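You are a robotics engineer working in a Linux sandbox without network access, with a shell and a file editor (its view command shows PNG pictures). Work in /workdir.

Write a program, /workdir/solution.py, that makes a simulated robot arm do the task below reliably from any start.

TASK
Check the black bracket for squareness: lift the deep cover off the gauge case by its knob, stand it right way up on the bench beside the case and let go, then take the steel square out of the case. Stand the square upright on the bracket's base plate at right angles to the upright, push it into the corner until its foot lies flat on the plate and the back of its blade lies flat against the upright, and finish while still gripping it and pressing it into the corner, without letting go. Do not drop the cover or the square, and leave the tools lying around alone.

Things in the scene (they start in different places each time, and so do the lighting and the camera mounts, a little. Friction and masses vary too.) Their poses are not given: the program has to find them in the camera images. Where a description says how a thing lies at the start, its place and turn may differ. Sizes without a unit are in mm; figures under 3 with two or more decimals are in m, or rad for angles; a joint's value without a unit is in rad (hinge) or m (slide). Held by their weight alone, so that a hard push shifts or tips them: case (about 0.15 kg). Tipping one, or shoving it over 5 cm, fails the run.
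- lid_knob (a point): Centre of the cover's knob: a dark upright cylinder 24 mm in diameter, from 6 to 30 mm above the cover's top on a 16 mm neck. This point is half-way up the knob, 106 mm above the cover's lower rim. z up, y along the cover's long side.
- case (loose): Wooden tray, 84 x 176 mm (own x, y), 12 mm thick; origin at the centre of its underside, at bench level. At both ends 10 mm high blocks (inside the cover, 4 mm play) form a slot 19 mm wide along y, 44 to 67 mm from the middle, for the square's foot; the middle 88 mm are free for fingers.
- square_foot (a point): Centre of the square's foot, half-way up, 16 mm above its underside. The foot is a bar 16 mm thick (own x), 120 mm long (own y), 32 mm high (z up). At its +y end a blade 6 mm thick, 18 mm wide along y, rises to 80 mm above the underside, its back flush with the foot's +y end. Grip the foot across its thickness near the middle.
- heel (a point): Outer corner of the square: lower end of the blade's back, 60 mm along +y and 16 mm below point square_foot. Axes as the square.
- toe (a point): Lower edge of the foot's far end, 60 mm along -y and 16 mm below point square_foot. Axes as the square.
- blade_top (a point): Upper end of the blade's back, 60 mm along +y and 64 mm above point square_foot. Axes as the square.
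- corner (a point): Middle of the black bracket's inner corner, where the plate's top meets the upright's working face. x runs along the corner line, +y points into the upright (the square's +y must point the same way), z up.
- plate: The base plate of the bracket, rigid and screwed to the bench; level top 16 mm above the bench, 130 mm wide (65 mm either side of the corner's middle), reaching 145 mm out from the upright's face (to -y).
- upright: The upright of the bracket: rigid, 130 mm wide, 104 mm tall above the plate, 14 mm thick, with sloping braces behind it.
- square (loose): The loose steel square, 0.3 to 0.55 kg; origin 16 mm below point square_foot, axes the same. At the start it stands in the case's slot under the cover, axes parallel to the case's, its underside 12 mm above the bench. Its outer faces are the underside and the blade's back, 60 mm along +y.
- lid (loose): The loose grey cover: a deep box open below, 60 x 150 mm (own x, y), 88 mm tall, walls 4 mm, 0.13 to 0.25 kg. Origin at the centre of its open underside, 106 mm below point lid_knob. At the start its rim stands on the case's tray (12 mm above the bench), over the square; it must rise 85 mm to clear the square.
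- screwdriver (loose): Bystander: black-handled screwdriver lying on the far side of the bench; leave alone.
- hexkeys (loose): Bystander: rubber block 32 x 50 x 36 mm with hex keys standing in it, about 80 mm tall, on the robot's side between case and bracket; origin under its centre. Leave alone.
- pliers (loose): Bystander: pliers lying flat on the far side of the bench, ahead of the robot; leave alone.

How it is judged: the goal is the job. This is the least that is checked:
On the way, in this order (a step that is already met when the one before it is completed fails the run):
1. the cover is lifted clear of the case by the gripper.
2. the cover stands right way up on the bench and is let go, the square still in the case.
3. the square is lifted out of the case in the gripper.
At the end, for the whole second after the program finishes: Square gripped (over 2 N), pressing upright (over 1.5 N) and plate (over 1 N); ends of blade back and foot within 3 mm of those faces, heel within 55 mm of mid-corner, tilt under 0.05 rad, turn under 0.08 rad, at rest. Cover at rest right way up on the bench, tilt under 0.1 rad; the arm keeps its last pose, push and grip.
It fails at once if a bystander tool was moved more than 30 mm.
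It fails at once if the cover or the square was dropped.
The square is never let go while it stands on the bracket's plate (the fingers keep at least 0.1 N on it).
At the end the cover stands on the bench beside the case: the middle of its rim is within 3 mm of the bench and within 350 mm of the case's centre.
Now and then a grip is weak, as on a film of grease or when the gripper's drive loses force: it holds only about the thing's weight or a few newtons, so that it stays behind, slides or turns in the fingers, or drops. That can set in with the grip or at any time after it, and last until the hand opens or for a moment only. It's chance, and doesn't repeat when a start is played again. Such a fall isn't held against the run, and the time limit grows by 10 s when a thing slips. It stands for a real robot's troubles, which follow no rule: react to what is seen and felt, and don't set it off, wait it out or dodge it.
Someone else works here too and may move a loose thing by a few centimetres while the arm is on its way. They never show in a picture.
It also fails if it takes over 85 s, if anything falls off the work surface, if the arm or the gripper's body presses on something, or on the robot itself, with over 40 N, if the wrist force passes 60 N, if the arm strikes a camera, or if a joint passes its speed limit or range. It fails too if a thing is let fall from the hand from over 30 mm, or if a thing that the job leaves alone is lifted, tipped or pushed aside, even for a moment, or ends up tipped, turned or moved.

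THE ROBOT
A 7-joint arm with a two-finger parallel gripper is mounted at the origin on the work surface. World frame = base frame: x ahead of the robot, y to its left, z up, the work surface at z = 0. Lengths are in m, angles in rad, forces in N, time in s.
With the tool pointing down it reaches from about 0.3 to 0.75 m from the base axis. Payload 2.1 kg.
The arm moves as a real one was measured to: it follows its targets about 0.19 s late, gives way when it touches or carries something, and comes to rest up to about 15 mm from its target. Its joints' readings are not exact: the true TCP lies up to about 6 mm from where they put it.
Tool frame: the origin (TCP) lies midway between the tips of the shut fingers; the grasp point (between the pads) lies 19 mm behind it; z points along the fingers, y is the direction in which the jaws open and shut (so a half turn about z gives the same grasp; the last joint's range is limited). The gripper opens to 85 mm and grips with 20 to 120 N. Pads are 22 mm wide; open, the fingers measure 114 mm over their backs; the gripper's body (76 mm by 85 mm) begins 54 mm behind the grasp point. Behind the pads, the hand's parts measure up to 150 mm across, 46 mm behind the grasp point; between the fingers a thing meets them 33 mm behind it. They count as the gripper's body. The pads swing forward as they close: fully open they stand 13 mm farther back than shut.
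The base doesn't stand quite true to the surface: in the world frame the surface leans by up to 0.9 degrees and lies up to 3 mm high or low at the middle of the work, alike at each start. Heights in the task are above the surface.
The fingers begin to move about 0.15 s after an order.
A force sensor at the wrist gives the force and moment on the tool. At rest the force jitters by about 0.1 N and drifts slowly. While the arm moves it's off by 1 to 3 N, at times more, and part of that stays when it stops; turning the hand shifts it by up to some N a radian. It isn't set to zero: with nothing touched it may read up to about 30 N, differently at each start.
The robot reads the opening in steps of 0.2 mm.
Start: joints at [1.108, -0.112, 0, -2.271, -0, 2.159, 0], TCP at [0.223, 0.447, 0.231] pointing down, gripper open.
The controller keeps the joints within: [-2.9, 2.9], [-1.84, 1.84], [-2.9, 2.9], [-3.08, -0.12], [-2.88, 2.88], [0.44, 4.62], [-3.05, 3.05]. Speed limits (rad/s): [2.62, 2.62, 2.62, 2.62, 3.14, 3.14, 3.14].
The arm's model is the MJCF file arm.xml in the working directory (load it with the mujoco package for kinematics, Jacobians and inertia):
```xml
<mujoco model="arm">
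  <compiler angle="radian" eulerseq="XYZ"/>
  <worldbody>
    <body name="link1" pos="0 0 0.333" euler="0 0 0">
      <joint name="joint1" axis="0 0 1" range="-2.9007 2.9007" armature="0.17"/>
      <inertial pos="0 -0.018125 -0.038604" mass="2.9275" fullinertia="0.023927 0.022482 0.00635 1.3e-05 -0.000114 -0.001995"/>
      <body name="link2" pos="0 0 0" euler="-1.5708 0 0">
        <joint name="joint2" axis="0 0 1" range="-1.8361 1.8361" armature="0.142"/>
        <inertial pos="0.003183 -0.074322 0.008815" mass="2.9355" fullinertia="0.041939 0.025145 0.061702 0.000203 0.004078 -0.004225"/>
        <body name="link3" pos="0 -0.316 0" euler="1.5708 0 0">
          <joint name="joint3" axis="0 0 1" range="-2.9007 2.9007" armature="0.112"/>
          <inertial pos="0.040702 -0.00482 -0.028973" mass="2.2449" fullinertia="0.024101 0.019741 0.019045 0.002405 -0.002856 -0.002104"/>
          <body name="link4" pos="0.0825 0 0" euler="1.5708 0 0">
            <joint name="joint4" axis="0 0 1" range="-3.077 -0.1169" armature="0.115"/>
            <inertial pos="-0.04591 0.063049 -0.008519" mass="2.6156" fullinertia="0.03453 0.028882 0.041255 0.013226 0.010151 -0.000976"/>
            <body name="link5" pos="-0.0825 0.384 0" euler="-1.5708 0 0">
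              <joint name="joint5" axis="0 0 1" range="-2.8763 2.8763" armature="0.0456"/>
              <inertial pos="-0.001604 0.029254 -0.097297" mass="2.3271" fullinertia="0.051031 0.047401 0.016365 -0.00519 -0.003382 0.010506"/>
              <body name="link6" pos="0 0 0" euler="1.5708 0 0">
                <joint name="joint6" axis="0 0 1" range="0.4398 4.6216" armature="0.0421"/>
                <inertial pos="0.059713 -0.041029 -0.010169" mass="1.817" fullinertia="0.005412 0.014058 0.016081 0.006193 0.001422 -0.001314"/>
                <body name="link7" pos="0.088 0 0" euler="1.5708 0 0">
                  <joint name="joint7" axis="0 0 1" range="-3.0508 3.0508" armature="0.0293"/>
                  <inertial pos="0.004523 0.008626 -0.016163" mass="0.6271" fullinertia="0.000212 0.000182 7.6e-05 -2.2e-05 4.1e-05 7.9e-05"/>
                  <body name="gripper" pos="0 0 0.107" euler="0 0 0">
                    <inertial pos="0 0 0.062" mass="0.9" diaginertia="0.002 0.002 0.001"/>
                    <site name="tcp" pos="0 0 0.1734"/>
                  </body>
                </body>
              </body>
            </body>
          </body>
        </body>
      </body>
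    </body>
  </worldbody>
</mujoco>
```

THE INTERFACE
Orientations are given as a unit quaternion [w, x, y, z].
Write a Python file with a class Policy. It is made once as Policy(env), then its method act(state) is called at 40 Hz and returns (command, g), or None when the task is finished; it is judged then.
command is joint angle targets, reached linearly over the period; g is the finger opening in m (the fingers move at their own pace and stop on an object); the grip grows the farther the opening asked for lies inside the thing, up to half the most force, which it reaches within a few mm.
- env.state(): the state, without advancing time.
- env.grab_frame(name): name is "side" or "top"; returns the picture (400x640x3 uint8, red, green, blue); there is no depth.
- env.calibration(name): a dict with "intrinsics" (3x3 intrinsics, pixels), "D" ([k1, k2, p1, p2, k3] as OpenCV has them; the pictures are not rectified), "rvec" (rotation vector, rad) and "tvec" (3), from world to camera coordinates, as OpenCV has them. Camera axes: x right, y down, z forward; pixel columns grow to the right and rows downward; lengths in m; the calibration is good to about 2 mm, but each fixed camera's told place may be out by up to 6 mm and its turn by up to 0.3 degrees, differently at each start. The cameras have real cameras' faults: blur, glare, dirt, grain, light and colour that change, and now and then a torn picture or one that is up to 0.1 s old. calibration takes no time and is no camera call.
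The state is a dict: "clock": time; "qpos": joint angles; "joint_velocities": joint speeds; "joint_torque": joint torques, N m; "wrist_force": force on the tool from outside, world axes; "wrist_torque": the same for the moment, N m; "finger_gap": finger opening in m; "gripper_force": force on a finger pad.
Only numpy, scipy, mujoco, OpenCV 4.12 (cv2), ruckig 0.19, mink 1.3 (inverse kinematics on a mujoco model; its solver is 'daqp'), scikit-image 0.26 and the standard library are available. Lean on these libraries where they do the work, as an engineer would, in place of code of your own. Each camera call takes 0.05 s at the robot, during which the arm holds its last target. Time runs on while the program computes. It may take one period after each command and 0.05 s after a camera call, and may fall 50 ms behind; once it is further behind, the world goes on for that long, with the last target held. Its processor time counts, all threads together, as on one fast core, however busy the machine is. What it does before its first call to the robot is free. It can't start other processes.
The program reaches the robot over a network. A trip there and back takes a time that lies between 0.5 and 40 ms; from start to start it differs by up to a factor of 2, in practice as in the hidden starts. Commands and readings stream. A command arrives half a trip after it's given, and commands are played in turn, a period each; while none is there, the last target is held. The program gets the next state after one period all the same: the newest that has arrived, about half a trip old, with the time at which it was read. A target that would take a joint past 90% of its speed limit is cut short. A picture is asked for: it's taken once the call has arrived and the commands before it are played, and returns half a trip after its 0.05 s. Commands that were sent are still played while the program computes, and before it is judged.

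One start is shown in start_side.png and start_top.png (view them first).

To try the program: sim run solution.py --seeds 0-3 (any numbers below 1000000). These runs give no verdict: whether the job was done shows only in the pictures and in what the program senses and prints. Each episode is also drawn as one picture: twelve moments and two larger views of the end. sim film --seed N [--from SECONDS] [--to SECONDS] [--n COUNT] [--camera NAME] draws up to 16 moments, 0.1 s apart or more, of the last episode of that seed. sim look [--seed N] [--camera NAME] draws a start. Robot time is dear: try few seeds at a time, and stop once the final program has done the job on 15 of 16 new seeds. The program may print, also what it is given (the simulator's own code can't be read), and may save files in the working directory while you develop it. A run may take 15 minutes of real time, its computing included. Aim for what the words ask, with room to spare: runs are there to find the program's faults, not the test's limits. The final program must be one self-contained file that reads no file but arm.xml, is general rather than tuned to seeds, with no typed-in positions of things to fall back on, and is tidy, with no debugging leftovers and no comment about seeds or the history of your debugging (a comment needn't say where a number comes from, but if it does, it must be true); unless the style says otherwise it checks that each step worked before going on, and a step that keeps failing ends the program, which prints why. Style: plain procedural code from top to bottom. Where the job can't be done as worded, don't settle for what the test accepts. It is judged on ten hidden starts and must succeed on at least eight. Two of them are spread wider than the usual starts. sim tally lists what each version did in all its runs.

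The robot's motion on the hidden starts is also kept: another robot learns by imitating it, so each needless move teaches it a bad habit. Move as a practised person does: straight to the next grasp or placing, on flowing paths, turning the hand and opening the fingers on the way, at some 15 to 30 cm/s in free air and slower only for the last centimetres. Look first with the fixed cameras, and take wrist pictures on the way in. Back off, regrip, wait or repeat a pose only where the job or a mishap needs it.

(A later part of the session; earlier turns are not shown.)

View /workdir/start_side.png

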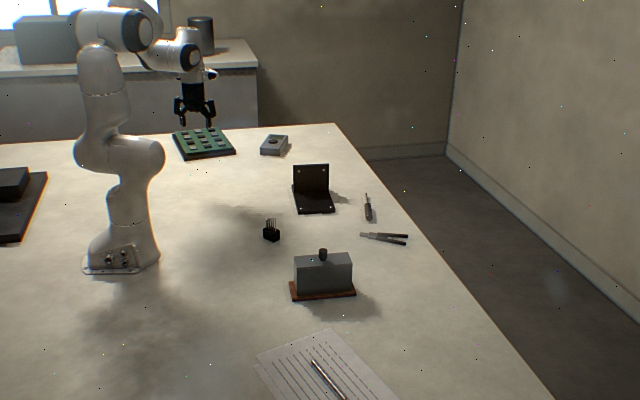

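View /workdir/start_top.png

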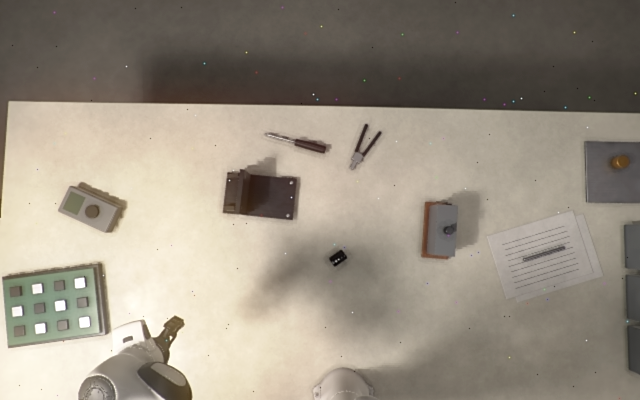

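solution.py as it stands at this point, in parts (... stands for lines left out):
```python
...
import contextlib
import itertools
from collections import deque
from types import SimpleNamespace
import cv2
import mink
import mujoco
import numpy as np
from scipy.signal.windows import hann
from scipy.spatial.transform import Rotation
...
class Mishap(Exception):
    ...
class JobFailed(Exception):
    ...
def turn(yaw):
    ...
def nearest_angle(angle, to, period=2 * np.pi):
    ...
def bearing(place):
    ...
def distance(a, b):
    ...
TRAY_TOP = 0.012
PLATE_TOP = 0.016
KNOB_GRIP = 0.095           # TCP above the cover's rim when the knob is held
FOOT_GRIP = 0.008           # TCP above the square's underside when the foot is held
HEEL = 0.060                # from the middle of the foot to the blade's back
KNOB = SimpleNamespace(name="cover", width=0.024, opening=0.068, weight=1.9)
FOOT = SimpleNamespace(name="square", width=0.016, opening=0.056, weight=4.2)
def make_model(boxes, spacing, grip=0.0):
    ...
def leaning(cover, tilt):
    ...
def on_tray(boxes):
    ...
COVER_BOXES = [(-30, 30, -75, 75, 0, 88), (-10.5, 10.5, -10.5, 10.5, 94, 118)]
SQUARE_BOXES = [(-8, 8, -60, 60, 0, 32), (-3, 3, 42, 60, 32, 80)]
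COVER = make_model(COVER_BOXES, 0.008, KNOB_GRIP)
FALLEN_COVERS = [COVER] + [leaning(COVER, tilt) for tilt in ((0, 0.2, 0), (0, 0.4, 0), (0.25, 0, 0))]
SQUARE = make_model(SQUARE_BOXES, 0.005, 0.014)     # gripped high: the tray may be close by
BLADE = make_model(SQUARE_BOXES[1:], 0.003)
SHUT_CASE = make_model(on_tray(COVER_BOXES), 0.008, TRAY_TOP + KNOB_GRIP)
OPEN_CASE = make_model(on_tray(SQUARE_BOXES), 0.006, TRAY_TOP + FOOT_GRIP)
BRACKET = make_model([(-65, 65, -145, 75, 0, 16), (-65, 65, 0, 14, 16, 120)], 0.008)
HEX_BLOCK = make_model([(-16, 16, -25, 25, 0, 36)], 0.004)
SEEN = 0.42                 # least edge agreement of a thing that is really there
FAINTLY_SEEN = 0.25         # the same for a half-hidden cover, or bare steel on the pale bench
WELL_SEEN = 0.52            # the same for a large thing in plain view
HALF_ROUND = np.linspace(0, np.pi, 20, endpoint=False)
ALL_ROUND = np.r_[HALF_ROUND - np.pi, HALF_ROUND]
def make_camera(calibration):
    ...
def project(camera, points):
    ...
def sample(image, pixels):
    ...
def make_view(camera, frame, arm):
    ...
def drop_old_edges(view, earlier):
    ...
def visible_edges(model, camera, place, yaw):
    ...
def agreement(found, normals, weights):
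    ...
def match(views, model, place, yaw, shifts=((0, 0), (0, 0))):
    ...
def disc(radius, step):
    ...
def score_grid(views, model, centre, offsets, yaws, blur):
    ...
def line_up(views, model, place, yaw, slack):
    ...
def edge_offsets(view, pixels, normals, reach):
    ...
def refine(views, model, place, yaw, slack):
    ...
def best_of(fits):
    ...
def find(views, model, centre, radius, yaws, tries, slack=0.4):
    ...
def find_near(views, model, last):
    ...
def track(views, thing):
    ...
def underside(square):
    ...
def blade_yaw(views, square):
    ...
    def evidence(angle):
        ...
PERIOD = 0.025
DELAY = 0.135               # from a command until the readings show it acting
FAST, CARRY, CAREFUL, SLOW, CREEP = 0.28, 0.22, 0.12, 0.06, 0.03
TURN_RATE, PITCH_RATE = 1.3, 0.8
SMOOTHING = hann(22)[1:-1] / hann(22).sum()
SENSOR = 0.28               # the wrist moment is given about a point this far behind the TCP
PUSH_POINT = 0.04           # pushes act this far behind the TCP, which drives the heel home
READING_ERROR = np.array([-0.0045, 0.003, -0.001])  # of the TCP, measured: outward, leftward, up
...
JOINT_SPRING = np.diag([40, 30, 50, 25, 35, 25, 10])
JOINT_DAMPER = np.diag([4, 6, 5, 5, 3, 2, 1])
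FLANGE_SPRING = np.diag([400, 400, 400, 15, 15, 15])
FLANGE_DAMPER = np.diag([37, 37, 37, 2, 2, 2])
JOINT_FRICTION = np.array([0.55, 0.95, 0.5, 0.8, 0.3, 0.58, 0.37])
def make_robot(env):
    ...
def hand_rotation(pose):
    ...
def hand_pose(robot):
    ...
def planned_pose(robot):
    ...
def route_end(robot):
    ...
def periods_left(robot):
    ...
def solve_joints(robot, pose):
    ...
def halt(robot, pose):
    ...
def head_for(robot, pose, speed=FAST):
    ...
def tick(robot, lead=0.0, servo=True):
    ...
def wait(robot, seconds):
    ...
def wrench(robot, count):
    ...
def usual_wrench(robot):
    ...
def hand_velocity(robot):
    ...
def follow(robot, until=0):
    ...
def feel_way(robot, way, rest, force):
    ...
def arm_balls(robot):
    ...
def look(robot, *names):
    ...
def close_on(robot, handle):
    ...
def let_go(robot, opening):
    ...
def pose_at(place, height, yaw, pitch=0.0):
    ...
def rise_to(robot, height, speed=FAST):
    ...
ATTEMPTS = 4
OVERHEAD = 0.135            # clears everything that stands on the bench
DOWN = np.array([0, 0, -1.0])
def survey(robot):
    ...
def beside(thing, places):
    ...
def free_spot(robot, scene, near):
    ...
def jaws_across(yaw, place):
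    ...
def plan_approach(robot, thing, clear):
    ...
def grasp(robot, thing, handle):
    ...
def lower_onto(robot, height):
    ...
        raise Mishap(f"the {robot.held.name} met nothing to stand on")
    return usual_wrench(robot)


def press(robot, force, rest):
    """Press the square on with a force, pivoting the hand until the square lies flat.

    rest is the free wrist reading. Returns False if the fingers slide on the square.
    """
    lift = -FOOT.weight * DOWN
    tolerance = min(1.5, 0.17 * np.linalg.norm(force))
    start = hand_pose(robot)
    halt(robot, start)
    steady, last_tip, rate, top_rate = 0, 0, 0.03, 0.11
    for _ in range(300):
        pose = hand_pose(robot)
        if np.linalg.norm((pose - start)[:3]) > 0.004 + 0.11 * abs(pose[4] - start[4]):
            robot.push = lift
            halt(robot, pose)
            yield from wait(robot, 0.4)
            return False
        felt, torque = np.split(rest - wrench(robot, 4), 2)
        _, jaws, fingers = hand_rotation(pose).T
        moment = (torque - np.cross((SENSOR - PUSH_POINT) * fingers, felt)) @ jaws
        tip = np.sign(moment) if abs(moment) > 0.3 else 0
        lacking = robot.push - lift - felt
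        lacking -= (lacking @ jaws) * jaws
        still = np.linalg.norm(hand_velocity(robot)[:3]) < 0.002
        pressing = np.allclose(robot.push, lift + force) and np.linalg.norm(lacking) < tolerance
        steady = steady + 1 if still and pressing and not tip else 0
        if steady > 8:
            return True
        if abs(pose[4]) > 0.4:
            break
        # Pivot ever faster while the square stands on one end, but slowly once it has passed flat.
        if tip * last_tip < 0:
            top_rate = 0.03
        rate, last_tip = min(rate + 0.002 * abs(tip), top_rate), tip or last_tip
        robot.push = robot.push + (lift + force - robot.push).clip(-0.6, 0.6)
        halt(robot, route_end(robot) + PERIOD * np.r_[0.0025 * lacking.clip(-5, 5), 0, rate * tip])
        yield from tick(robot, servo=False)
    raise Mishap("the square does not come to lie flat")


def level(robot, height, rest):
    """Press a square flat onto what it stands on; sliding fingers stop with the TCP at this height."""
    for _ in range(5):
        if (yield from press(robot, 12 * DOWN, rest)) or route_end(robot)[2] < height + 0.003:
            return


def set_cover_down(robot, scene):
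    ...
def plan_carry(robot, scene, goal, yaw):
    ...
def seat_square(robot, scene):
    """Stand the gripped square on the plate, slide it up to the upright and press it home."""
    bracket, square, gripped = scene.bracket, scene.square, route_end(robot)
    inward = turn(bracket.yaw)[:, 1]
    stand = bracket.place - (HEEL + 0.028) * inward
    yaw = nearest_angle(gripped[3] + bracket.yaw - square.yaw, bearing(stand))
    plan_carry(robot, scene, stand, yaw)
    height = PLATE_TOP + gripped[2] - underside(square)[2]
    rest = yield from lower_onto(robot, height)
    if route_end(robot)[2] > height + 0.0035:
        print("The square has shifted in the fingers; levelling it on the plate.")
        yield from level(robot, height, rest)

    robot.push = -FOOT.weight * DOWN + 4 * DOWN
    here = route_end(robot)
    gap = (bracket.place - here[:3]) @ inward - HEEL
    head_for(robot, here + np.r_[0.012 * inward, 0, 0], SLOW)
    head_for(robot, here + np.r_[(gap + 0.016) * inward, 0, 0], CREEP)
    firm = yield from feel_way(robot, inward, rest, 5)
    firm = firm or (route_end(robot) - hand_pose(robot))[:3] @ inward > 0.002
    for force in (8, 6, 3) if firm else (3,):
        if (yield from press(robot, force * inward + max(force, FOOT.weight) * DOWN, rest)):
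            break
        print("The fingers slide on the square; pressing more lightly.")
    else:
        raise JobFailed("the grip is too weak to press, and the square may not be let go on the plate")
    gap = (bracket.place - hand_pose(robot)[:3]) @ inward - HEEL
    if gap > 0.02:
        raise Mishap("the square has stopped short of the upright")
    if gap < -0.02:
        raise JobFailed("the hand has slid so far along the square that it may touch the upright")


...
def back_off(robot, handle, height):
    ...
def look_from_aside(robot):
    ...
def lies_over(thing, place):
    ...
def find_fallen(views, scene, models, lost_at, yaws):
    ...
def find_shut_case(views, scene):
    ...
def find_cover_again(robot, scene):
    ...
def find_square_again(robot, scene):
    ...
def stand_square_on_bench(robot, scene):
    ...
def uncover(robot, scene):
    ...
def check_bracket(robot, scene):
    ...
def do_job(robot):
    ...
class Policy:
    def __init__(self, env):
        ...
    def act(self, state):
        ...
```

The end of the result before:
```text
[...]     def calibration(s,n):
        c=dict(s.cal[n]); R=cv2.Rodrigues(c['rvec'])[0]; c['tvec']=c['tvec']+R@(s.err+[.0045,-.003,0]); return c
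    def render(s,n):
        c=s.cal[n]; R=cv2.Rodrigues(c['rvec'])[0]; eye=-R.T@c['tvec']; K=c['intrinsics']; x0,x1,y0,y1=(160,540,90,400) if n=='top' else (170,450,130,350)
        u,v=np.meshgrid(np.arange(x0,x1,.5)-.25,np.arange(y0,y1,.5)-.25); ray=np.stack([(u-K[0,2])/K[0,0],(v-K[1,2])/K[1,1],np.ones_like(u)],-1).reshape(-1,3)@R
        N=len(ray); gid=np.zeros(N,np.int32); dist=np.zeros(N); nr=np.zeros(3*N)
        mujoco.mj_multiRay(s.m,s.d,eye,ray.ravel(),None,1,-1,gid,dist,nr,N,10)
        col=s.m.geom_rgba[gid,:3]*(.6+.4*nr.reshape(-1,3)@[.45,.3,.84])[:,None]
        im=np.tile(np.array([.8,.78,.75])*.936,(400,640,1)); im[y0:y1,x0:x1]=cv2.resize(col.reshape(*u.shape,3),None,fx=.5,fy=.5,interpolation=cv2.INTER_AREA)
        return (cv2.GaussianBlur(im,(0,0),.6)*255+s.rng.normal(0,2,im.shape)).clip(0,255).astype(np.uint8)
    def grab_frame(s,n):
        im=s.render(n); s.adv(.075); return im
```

```bash
cd /workdir && sed -n 80,140p dev/mysim.py; cat dev/dbg.py; OPENBLAS_NUM_THREADS=1 python dev/dbg.py 4 "slip('square',0,1.5,99)" | tail -70
```

```text
        im=s.render(n); s.adv(.075); return im
    def mu(s,v):
        for g in('pa','pb'): s.m.geom(g).friction[0]=v
def slip(name,when,cap,dur):
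    """weak grip holding cap x weight, from `when` s after the grip, for dur s (or until opened)"""
    def ev(s):
        M=s.mem
        if 't' not in M:
            if s.g<.005 and s.pads(name)>80: M['t']=s.d.time
            return
        dt=s.d.time-M['t']-when
        if dt>0 and 'done' not in M:
            s.mu(cap*s.m.body(name).mass[0]*9.81/120)
            if dt>dur or s.d.qpos[7]>.017: M['done']=1; s.mu(.8)
    return ev
def shove(names,near,when_open=False):
    def ev(s):
        M=s.mem; d=s.d
        if 'done' in M or (when_open and (np.linalg.norm(d.body('lid').xpos-d.body('case').xpos)<.15 or s.g<.01)): return
        tgt=d.body('case').xpos+[0,0,.03 if when_open else .118]
        if np.linalg.norm(d.site('tcp').xpos-tgt)<near:
            M['done']=1; a=s.rng.uniform(0,7); v=s.rng.uniform(.02,.04)*np.array([np.cos(a),np.sin(a)]); print('  shove',round(d.time,2),v.round(3))
            for n in names: d.joint(n).qpos[:2]+=v
    return ev
def twist(when,ang,drop):
    def ev(s):
        M=s.mem; d=s.d
        if 't' not in M:
            if s.g<.005 and s.pads('square')>80: M['t']=d.time
        elif d.time>M['t']+when and 'done' not in M:
            M['done']=1; q=d.joint('square').qpos; R=Rot.from_quat(q[3:],scalar_first=True); c=q[:3]+R.apply([0,0,.02]); R2=R*Rot.from_euler('x',ang)
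            q[:3]=c-R2.apply([0,0,.02])-[0,0,drop]; q[3:]=R2.as_quat(scalar_first=True)
    return ev
def run(seed,spec):
    out=io.StringIO()
    with contextlib.redirect_stdout(out):
        e=Env(seed,eval(spec) if spec!='-' else lambda s:None); p=S.Policy(e); d=e.d; letgo=0
        try:
            while d.time<95:
                c=p.act(e.state())
                if c is None: break
                e.g=c[1]; e.adv(.025,c[0])
                if e.force(('plate',),'square')>.1 and e.pads('square')<.1: letgo=1
        except Exception:
            import traceback; print(traceback.format_exc())
        fu=[];fp=[]
        for i in range(20): e.adv(.05); fu.append(e.force(('upright',),'square')); fp.append(e.force(('plate',),'square'))
        B=d.body('bracket'); Rb=B.xmat.reshape(3,3); Q=d.body('square'); Rq=Q.xmat.reshape(3,3)
        P=(np.array([[0,.06,0],[0,-.06,0],[0,.06,.08]])@Rq.T+Q.xpos-B.xpos)@Rb-[0,0,.016]; gaps=1000*np.array([-P[0,1],P[0,2],P[1,2],-P[2,1]]); eul=Rot.from_matrix(Rb.T@Rq).as_euler('xyz')
        lid=d.body('lid'); ok=min(fu)>1.5 and min(fp)>1 and abs(gaps).max()<3 and np.hypot(*eul[:2])<.05 and abs(eul[2])<.08 and e.pads('square')>2 and lid.xmat[8]>.995 and lid.xpos[2]<.003 and e.peak<60 and not letgo and np.linalg.norm(d.body('keys').xpos-e.k0)<.002
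        print('  ','OK' if ok else 'FAIL',f't={d.time:.1f} peak={e.peak:.0f} up={min(fu):.1f} plate={min(fp):.1f} gaps={gaps.round(1)} eul={eul.round(3)} lid up={lid.xmat[8]:.2f} z={lid.xpos[2]:.3f} sq up={Rq[2,2]:.2f} z={Q.xpos[2]:.3f} letgo={letgo}')
        if not ok: cv2.imwrite(f'/workdir/pics/my_{seed}.png',np.hstack([e.render('top'),e.render('side')])[...,::-1])
    return f'== {seed} {spec}\n'+out.getvalue().replace('The square is pressed into the corner.\n','')
if __name__=='__main__':
    from multiprocessing import Pool
    with Pool(4) as P:
        for r in P.starmap(run,[(int(sys.argv[1])+i,a) for i,a in enumerate(sys.argv[2:])],1): print(r,end='')
import sys; sys.path.insert(0,'dev')
import mysim,numpy as np
S=mysim.S; fw=S.feel_way; pr=S.press; tk=S.tick; C={}
def feel(r,way,rest,f):
    a=S.hand_pose(r); x=yield from fw(r,way,rest,f); print('feel',x,round(r.state['clock'],2),(S.hand_pose(r)-a).round(4),(rest-S.wrench(r,2))[:3].round(1)); return x
def press(r,f,rest):
    C['rest']=rest; C['a']=S.hand_pose(r); C['n']=0; x=yield from pr(r,f,rest); print('press',x,round(r.state['clock'],2)); C.clear(); return x
def tick(r,**k):
    yield from tk(r,**k)
    if C:
        C['n']+=1
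        if C['n']%8==0:
            p=S.hand_pose(r); w=C['rest']-S.wrench(r,3); _,j,f=S.hand_rotation(p).T; print('   ',(p-C['a']).round(4),w[:3].round(1),round((w[3:]-np.cross(.24*f,w[:3]))@j,2))
S.feel_way=feel; S.press=press; S.tick=tick; np.set_printoptions(suppress=True)
print(mysim.run(int(sys.argv[1]),sys.argv[2]))
== 4 slip('square',0,1.5,99)
feel True 6.98 [ 0.003  -0.0015 -0.0326  0.0009 -0.0006] [ 2.2 -1.5 -7.2]
feel True 13.5 [ 0.0004  0.0012 -0.0262  0.0015 -0.0004] [ 2.4  2.  -9.4]
The square has shifted in the fingers; levelling it on the plate.
    [ 0.0001  0.0001 -0.      0.0001 -0.0002] [ 1.4 -0.2 -1.9] 0.04
    [-0.      0.0001 -0.0001  0.0002 -0.0002] [-0.9 -0.5 -3. ] -0.03
    [-0.0002  0.0002 -0.0003  0.001  -0.0003] [ 0.  -0.9 -7.4] -0.03
    [-0.0004 -0.     -0.0024  0.0025  0.0002] [-1.5 -1.5 -7.8] -0.1
    [-0.0006 -0.0003 -0.0051  0.0031  0.0007] [-1.2 -1.3 -7.7] -0.05
    [-0.0004 -0.0001 -0.0058  0.0032  0.0004] [-1.6 -0.4  1. ] -0.02
press False 14.82
    [ 0.0002  0.0002  0.0002  0.0002 -0.0004] [-0.4 -0.6  0.7] 0.0
    [ 0.0001  0.0003  0.0001  0.0003 -0.0003] [-0.2 -0.2 -5. ] -0.02
    [-0.      0.0003 -0.0005  0.0011 -0.0003] [-0.2 -1.1 -7.6] -0.05
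    [-0.0005 -0.0001 -0.0038  0.0027  0.0008] [-2.9 -1.5 -7.6] -0.01
    [-0.0007 -0.0004 -0.0066  0.0033  0.0013] [-1.7  0.1 -4.5] -0.01
    [-0.0004 -0.0001 -0.0063  0.0035  0.0008] [-0.2 -0.7  1.7] -0.02
press False 16.05
feel True 17.2 [ 0.0005  0.0215  0.0008 -0.0041  0.0092] [ 0.   5.3 -0.2]
    [0.0005 0.0038 0.0004 0.0015 0.0006] [-0.7  2.1 -1.2] 0.22
    [ 0.0006  0.0041  0.0002  0.0017 -0.0013] [ 0.9  4.5 -3.5] 0.1
    [ 0.0009  0.0052 -0.0001  0.0031 -0.0038] [0.8 1.3 0.4] 0.01
    [ 0.0011  0.0052  0.0002  0.0055 -0.0033] [0.6 0.3 1.8] -0.0
press False 18.0
The fingers slide on the square; pressing more lightly.
    [ 0.0003  0.      0.0003  0.0006 -0.    ] [1.5 2.1 1.3] 0.04
    [ 0.0004  0.0006  0.0003  0.0012 -0.0014] [ 0.4  4.9 -0.5] 0.16
    [ 0.0004  0.002   0.0002  0.0022 -0.0034] [-0.4  5.2 -2.1] 0.14
    [ 0.0004  0.0033 -0.0002  0.0031 -0.0051] [-0.5  5.  -3. ] 0.13
    [ 0.0004  0.0045 -0.0006  0.0039 -0.0065] [-3.6  5.  -2.2] 0.24
    [ 0.0004  0.0055 -0.0012  0.0047 -0.0078] [-3.1  4.3 -1.6] 0.17
    [ 0.0007  0.0056 -0.0009  0.003  -0.0081] [-1.  -0.3  2.9] -0.04
press False 19.45
The fingers slide on the square; pressing more lightly.
    [ 0.0002  0.      0.0003 -0.0015 -0.0002] [-1.3  1.2  1.2] 0.01
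    [ 0.0001  0.0003  0.0004 -0.0017 -0.0001] [-0.3  3.7  0.2] 0.08
    [-0.0001  0.0006  0.0003 -0.0015  0.0001] [-1.1  2.4 -0.9] 0.05
    [-0.0002  0.0008  0.0002 -0.0012  0.0004] [ 0.4  3.6 -2.4] 0.11
    [-0.0002  0.0009  0.0001 -0.0008  0.0003] [ 0.7  3.5 -3.1] 0.1
    [-0.0002  0.0011 -0.0001 -0.0005  0.0001] [ 0.7  3.4 -3.4] 0.08
    [-0.0002  0.0012 -0.0002 -0.0003 -0.0003] [-3.3  3.2 -1.2] 0.11
    [-0.0002  0.0014 -0.0004 -0.0001 -0.0007] [ 0.9  3.2 -3.9] 0.06
    [-0.0002  0.0015 -0.0005 -0.0002 -0.0012] [ 1.   3.6 -4.5] 0.01
    [-0.0002  0.0016 -0.0006 -0.0004 -0.0017] [ 3.5  4.  -6.8] 0.0
    [-0.0002  0.0017 -0.0006 -0.0004 -0.002 ] [ 3.5  3.9 -6.4] -0.02
    [-0.0002  0.0017 -0.0006 -0.0004 -0.0021] [ 1.3  3.8 -5.4] -0.03
    [-0.0001  0.0017 -0.0006 -0.0004 -0.0022] [ 3.4  3.5 -6. ] -0.04
    [-0.0001  0.0017 -0.0006 -0.0005 -0.0023] [ 3.2  3.4 -5.5] -0.08
    [-0.0001  0.0018 -0.0006 -0.0005 -0.0023] [ 3.1  3.1 -4.9] -0.09
    [-0.0001  0.0018 -0.0006 -0.0005 -0.0024] [ 3.1  3.  -5. ] -0.04
press True 22.83
   FAIL t=23.8 peak=12 up=0.0 plate=0.5 gaps=[0. 0. 0. 0.] eul=[-0.    -0.006  0.004] lid up=1.00 z=-0.000 sq up=1.00 z=0.016 letgo=0
```

```bash
cd /workdir && python - <<'E'
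import pickle
for s in range(40,48):
    d=pickle.load(open(f'data/r{s}.pkl','rb')); print(d['out'])
E
cat dev/pl.py; python dev/pl.py 43 12 22
```

View /workdir/pics/p.png

```text
seed 40: ran (16.89 s, 0.54 s of it while the program computed)
  peaks (forces smoothed over 0.04 s; joint_speed as a share of its limit): {'wrist_N': 8.95, 'joint_speed': 0.38}
  printed:
    saved 8133509
       [0.2] grasp cover [ 0.5103 -0.1883  0.    ] 1.437 score 0.73
       [7.8] grasp square [ 0.5106 -0.188   0.    ] 4.585 score 0.70
       press True 0.7s felt [ 0.5  8.2 -7. ] moved [-0.0001  0.0002 -0.     -0.0001] z 0.0254 pitch -0.000
       grip z 0.0222 end [-0.0012 -0.0525  0.0254] cover score 0.65
    The square is pressed into the corner.

seed 41: ran (15.96 s, 0.5 s of it while the program computed)
  peaks (forces smoothed over 0.04 s; joint_speed as a share of its limit): {'wrist_N': 9.12, 'joint_speed': 0.28}
  printed:
    saved 6344933
       [0.2] grasp cover [ 0.5273 -0.1185  0.    ] 1.656 score 0.73
       [7.3] grasp square [ 0.5266 -0.1189  0.    ] 4.793 score 0.69
       press True 0.6s felt [-1.4  8.  -7.8] moved [-0.0001  0.0001 -0.0001  0.0008] z 0.0252 pitch 0.003
       grip z 0.0218 end [-0.0015 -0.0638  0.0252] cover score 0.63
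    The square is pressed into the corner.

seed 42: ran (16.67 s, 0.48 s of it while the program computed)
  peaks (forces smoothed over 0.04 s; joint_speed as a share of its limit): {'wrist_N': 9.92, 'joint_speed': 0.29}
  printed:
    saved 2853992
       [0.2] grasp cover [ 0.534  -0.1364  0.    ] 1.799 score 0.59
       [7.7] grasp square [ 0.5327 -0.1355  0.    ] 4.940 score 0.59
       press True 0.6s felt [-0.5  9.1 -8.2] moved [-0.0001  0.0003 -0.0001 -0.0002] z 0.0237 pitch 0.000
       grip z 0.0206 end [-0.     -0.0555  0.0237] cover score 0.47
    The square is pressed into the corner.

seed 43: ran (16.67 s, 0.43 s of it while the program computed)
  peaks (forces smoothed over 0.04 s; joint_speed as a share of its limit): {'wrist_N': 7.39, 'joint_speed': 0.33}
  printed:
    saved 5369501
       [0.2] grasp cover [ 0.5309 -0.1702  0.    ] 1.377 score 0.72
       [7.5] grasp square [ 0.5313 -0.1705  0.    ] 4.524 score 0.68
       press True 0.3s felt [-1.   3.9 -4.2] moved [-0.0001  0.0001 -0.     -0.0001] z 0.0250 pitch 0.001
       grip z 0.0216 end [ 0.0005 -0.0507  0.025 ] cover score 0.60
    The square is pressed into the corner.

seed 44: ran (17.75 s, 0.59 s of it while the program computed)
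  peaks (forces smoothed over 0.04 s; joint_speed as a share of its limit): {'wrist_N': 9.15, 'joint_speed': 0.31}
  printed:
    saved 7842044
       [0.2] grasp cover [ 0.5051 -0.2279  0.    ] 1.439 score 0.70
       [7.9] grasp square [ 0.5036 -0.2264  0.    ] 4.589 score 0.67
       press True 0.6s felt [-3.9  8.  -7.5] moved [-0.0002  0.0002 -0.0001 -0.0001] z 0.0251 pitch 0.001
       grip z 0.0218 end [-0.001  -0.052   0.0251] cover score 0.67
    The square is pressed into the corner.

seed 45: ran (16.47 s, 0.56 s of it while the program computed)
  peaks (forces smoothed over 0.04 s; joint_speed as a share of its limit): {'wrist_N': 9.52, 'joint_speed': 0.39}
  printed:
    saved 6989726
       [0.2] grasp cover [ 0.5589 -0.1081  0.    ] 1.645 score 0.71
       [7.6] grasp square [ 0.5585 -0.108   0.    ] 4.786 score 0.69
       press True 0.6s felt [-2.   8.3 -7.7] moved [-0.0002  0.0002 -0.0001  0.0002] z 0.0248 pitch 0.003
       grip z 0.0214 end [-0.0002 -0.0579  0.0248] cover score 0.55
    The square is pressed into the corner.

seed 46: ran (16.27 s, 0.62 s of it while the program computed)
  peaks (forces smoothed over 0.04 s; joint_speed as a share of its limit): {'wrist_N': 8.64, 'joint_speed': 0.35}
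  printed:
    saved 6806152
       [0.2] grasp cover [ 0.5727 -0.1395  0.    ] 1.791 score 0.61
       [7.7] grasp square [ 0.5731 -0.1387  0.    ] 4.930 score 0.64
       press True 0.6s felt [ 0.2  8.4 -8.1] moved [-0.0001  0.0001 -0.0001  0.0001] z 0.0251 pitch 0.001
       grip z 0.0215 end [-0.0019 -0.0585  0.0251] cover score 0.57
    The square is pressed into the corner.

seed 47: ran (18.22 s, 0.74 s of it while the program computed)
  peaks (forces smoothed over 0.04 s; joint_speed as a share of its limit): {'wrist_N': 13.47, 'joint_speed': 0.36}
  printed:
    saved 9051222
       [0.2] grasp cover [ 0.6218 -0.1793  0.    ] 1.857 score 0.65
       [8.0] grasp square [ 0.6208 -0.1794  0.    ] 4.999 score 0.63
       press True 1.5s felt [ 3.1  8.1 -8.5] moved [ 0.0001  0.0001 -0.     -0.0035] z 0.0262 pitch 0.001
       grip z 0.0221 end [ 0.0011 -0.0624  0.0262] cover score 0.59
    The square is pressed into the corner.
seed 40 drawn, picture: /workdir/pics/film_59_40.png
seed 41 drawn, picture: /workdir/pics/film_59_41.png
seed 42 drawn, picture: /workdir/pics/film_59_42.png
seed 43 drawn, picture: /workdir/pics/film_59_43.png
seed 44 drawn, picture: /workdir/pics/film_59_44.png
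seed 45 drawn, picture: /workdir/pics/film_59_45.png
seed 46 drawn, picture: /workdir/pics/film_59_46.png
seed 47 drawn, picture: /workdir/pics/film_59_47.png
8 run

import sys,pickle; sys.path.insert(0,'dev')
from ident import *; from plot import plot
d=pickle.load(open(f'data/r{sys.argv[1]}.pkl','rb')); L=d['log']
if len(sys.argv)>2: L=[l for l in L if float(sys.argv[2])<l['clock']<float(sys.argv[3])]
A=lambda k:np.array([l[k] for l in L])
t=A('clock'); P=[fk(x) for x in A('qpos')]; p=np.array([a for a,b in P]); x=A('x')
xd=np.array([np.interp(t-.135,t,x[:,i]) for i in range(5)]).T
er=np.array([Rot.from_matrix(R@Rot.from_euler('xyz',[np.pi,y[4],y[3]]).as_matrix().T).as_rotvec() for (a,R),y in zip(P,xd)])
F=A('wrist_force')-L[0]['wrist_force']; T=A('wrist_torque')-L[0]['wrist_torque']; v=np.gradient(p,t,axis=0)
plot(t,[('err mm',1e3*(p-xd[:,:3])),('rot err',er),('vel',np.c_[v,np.linalg.norm(v,axis=1)]),('F',F.clip(-25,25)),('T',T),('z gap g',np.c_[p[:,2],A('finger_gap'),A('g')]),('grip',A('gripper_force'))])
```

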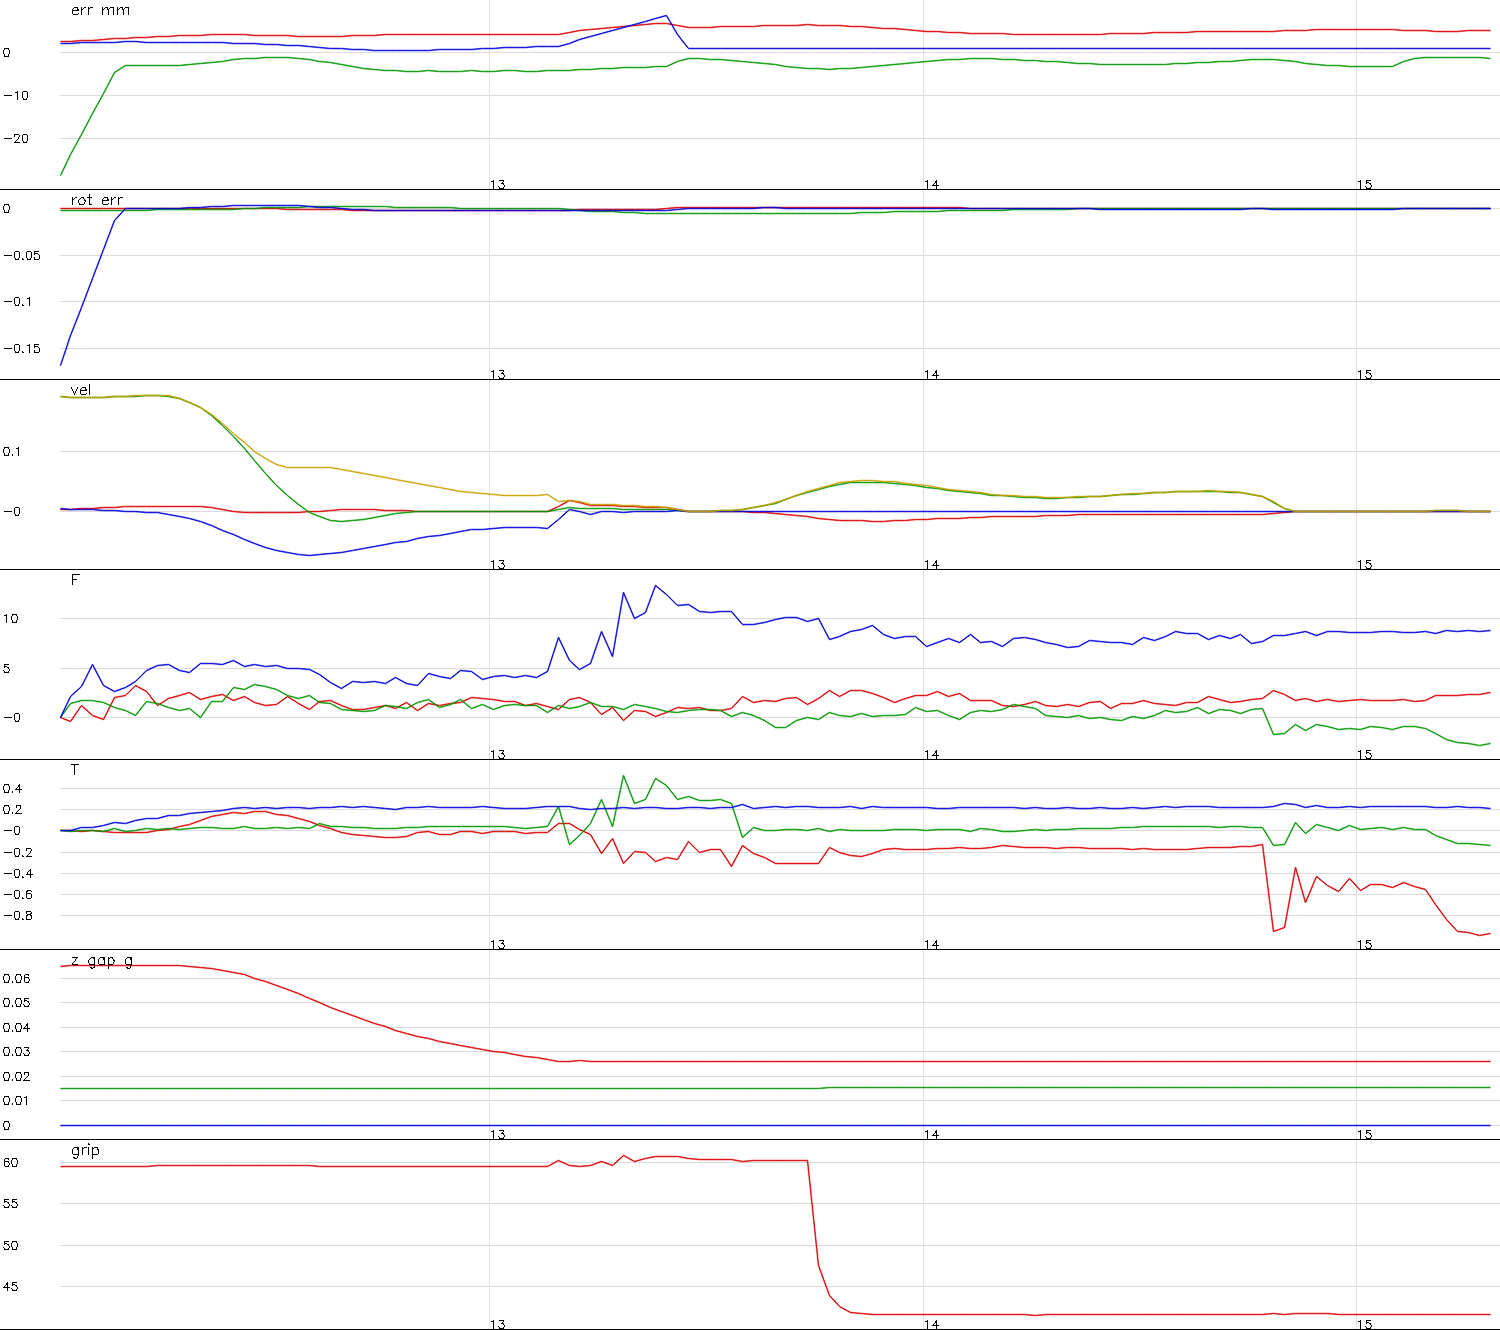

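```bash
cd /workdir && cp solution.py dev/solution_before_adaptive.py && python - <<'E'
s=open('solution.py').read()
s=s.replace("""    rest is the free wrist reading. Returns False if the fingers slide on the square.
""","""    rest is the free wrist reading. If the fingers slide on the square, returns the force they bore.
""")
s=s.replace("""        pose = hand_pose(robot)
        if np.linalg.norm((pose - start)[:3]) > 0.004 + 0.11 * abs(pose[4] - start[4]):
            robot.push = lift
            halt(robot, pose)
            yield from wait(robot, 0.4)
            return False
        felt, torque = np.split(rest - wrench(robot, 4), 2)
""","""        pose = hand_pose(robot)
        felt, torque = np.split(rest - wrench(robot, 4), 2)
        if np.linalg.norm((pose - start)[:3]) > 0.004 + 0.11 * abs(pose[4] - start[4]):
            robot.push = lift
            halt(robot, pose)
            yield from wait(robot, 0.4)
            return felt
""")
s=s.replace("""        if steady > 8:
            return True
""","""        if steady > 8:
            return None
""")
s=s.replace("""        if (yield from press(robot, 12 * DOWN, rest)) or route_end(robot)[2] < height + 0.003:
""","""        if (yield from press(robot, 12 * DOWN, rest)) is None or route_end(robot)[2] < height + 0.003:
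""")
s=s.replace("""    for force in (8, 6, 3) if firm else (3,):
        if (yield from press(robot, force * inward + max(force, FOOT.weight) * DOWN, rest)):
            break
        print("The fingers slide on the square; pressing more lightly.")
""","""    force = 8 if firm else 3.5
    for _ in range(ATTEMPTS):
        borne = yield from press(robot, force * inward + max(force, 3.5) * DOWN, rest)
        if borne is None:
            break
        print("The fingers slide on the square; pressing more lightly.")
        force = np.clip(0.85 * borne @ inward, max(2.5, 0.55 * force), force)
""")
open('solution.py','w').write(s)
m=open('dev/mysim.py').read()
m=m.replace("""for i in range(20): e.adv(.05); fu.append(e.force(('upright',),'square')); fp.append(e.force(('plate',),'square'))""",
"""for i in range(20):
            a=[]
            for k in range(10): e.adv(.005); a.append((e.force(('upright',),'square'),e.force(('plate',),'square')))
            fu.append(np.mean(a,0)[0]); fp.append(np.mean(a,0)[1])""")
m=m.replace("up={min(fu):.1f} plate={min(fp):.1f}","up={min(fu):.1f}/{np.mean(fu):.1f} plate={min(fp):.1f}/{np.mean(fp):.1f}")
open('dev/mysim.py','w').write(m)
E
OPENBLAS_NUM_THREADS=1 timeout 3000 python dev/mysim.py 4 "slip('square',0,1.5,99)" "slip('square',3.8,1.,99)" "slip('square',3.8,1.5,99)" "slip('square',4.2,1.2,99)" "slip('square',4.5,.8,99)" "slip('square',4.,2,99)" "slip('square',5,1.,99)" "slip('square',0,2,99)"
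```

```text
== 4 slip('square',0,1.5,99)
The square has shifted in the fingers; levelling it on the plate.
The fingers slide on the square; pressing more lightly.
   OK t=22.9 peak=12 up=2.8/3.6 plate=3.6/5.3 gaps=[0.1 0.1 0.1 0.1] eul=[-0.    -0.008  0.008] lid up=1.00 z=-0.000 sq up=1.00 z=0.016 letgo=0
== 5 slip('square',3.8,1.,99)
The fingers slide on the square; pressing more lightly.
The fingers slide on the square; pressing more lightly.
The fingers slide on the square; pressing more lightly.
   FAIL t=22.5 peak=16 up=0.7/1.6 plate=2.7/3.9 gaps=[0. 0. 0. 0.] eul=[ 0.    -0.001  0.005] lid up=1.00 z=-0.000 sq up=1.00 z=0.016 letgo=0
== 6 slip('square',3.8,1.5,99)
   FAIL t=18.9 peak=11 up=0.0/0.0 plate=2.6/3.6 gaps=[0.2 0.  0.  0.2] eul=[0.    0.002 0.002] lid up=1.00 z=-0.000 sq up=1.00 z=0.016 letgo=0
== 7 slip('square',4.2,1.2,99)
The fingers slide on the square; pressing more lightly.
The fingers slide on the square; pressing more lightly.
The fingers slide on the square; pressing more lightly.
The fingers slide on the square; pressing more lightly.
Giving up: the grip is too weak to press, and the square may not be let go on the plate
   FAIL t=22.9 peak=12 up=0.2/1.0 plate=2.0/3.0 gaps=[0.1 0.  0.  0.1] eul=[ 0.    -0.004  0.01 ] lid up=1.00 z=-0.000 sq up=1.00 z=0.016 letgo=0
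== 8 slip('square',4.5,.8,99)
The fingers slide on the square; pressing more lightly.
Giving up: the hand has slid so far along the square that it may touch the upright
   FAIL t=18.9 peak=12 up=0.0/0.0 plate=2.2/3.9 gaps=[0.  0.  0.  0.1] eul=[ 0.    -0.002  0.005] lid up=1.00 z=-0.000 sq up=1.00 z=0.016 letgo=0
== 9 slip('square',4.,2,99)
The fingers slide on the square; pressing more lightly.
   OK t=18.5 peak=15 up=5.5/5.8 plate=5.2/5.5 gaps=[ 0.  0. -0.  0.] eul=[0.    0.    0.002] lid up=1.00 z=-0.000 sq up=1.00 z=0.016 letgo=0
== 10 slip('square',5,1.,99)
The fingers slide on the square; pressing more lightly.
The fingers slide on the square; pressing more lightly.
The fingers slide on the square; pressing more lightly.
The fingers slide on the square; pressing more lightly.
Giving up: the grip is too weak to press, and the square may not be let go on the plate
   FAIL t=25.6 peak=14 up=0.4/1.2 plate=2.7/3.7 gaps=[0. 0. 0. 0.] eul=[ 0.    -0.001 -0.002] lid up=1.00 z=-0.000 sq up=1.00 z=0.016 letgo=0
== 11 slip('square',0,2,99)
The square has shifted in the fingers; levelling it on the plate.
   OK t=17.8 peak=14 up=5.9/6.3 plate=6.9/7.7 gaps=[ 0. -0. -0.  0.] eul=[0.    0.001 0.003] lid up=1.00 z=-0.000 sq up=1.00 z=0.016 letgo=0
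```

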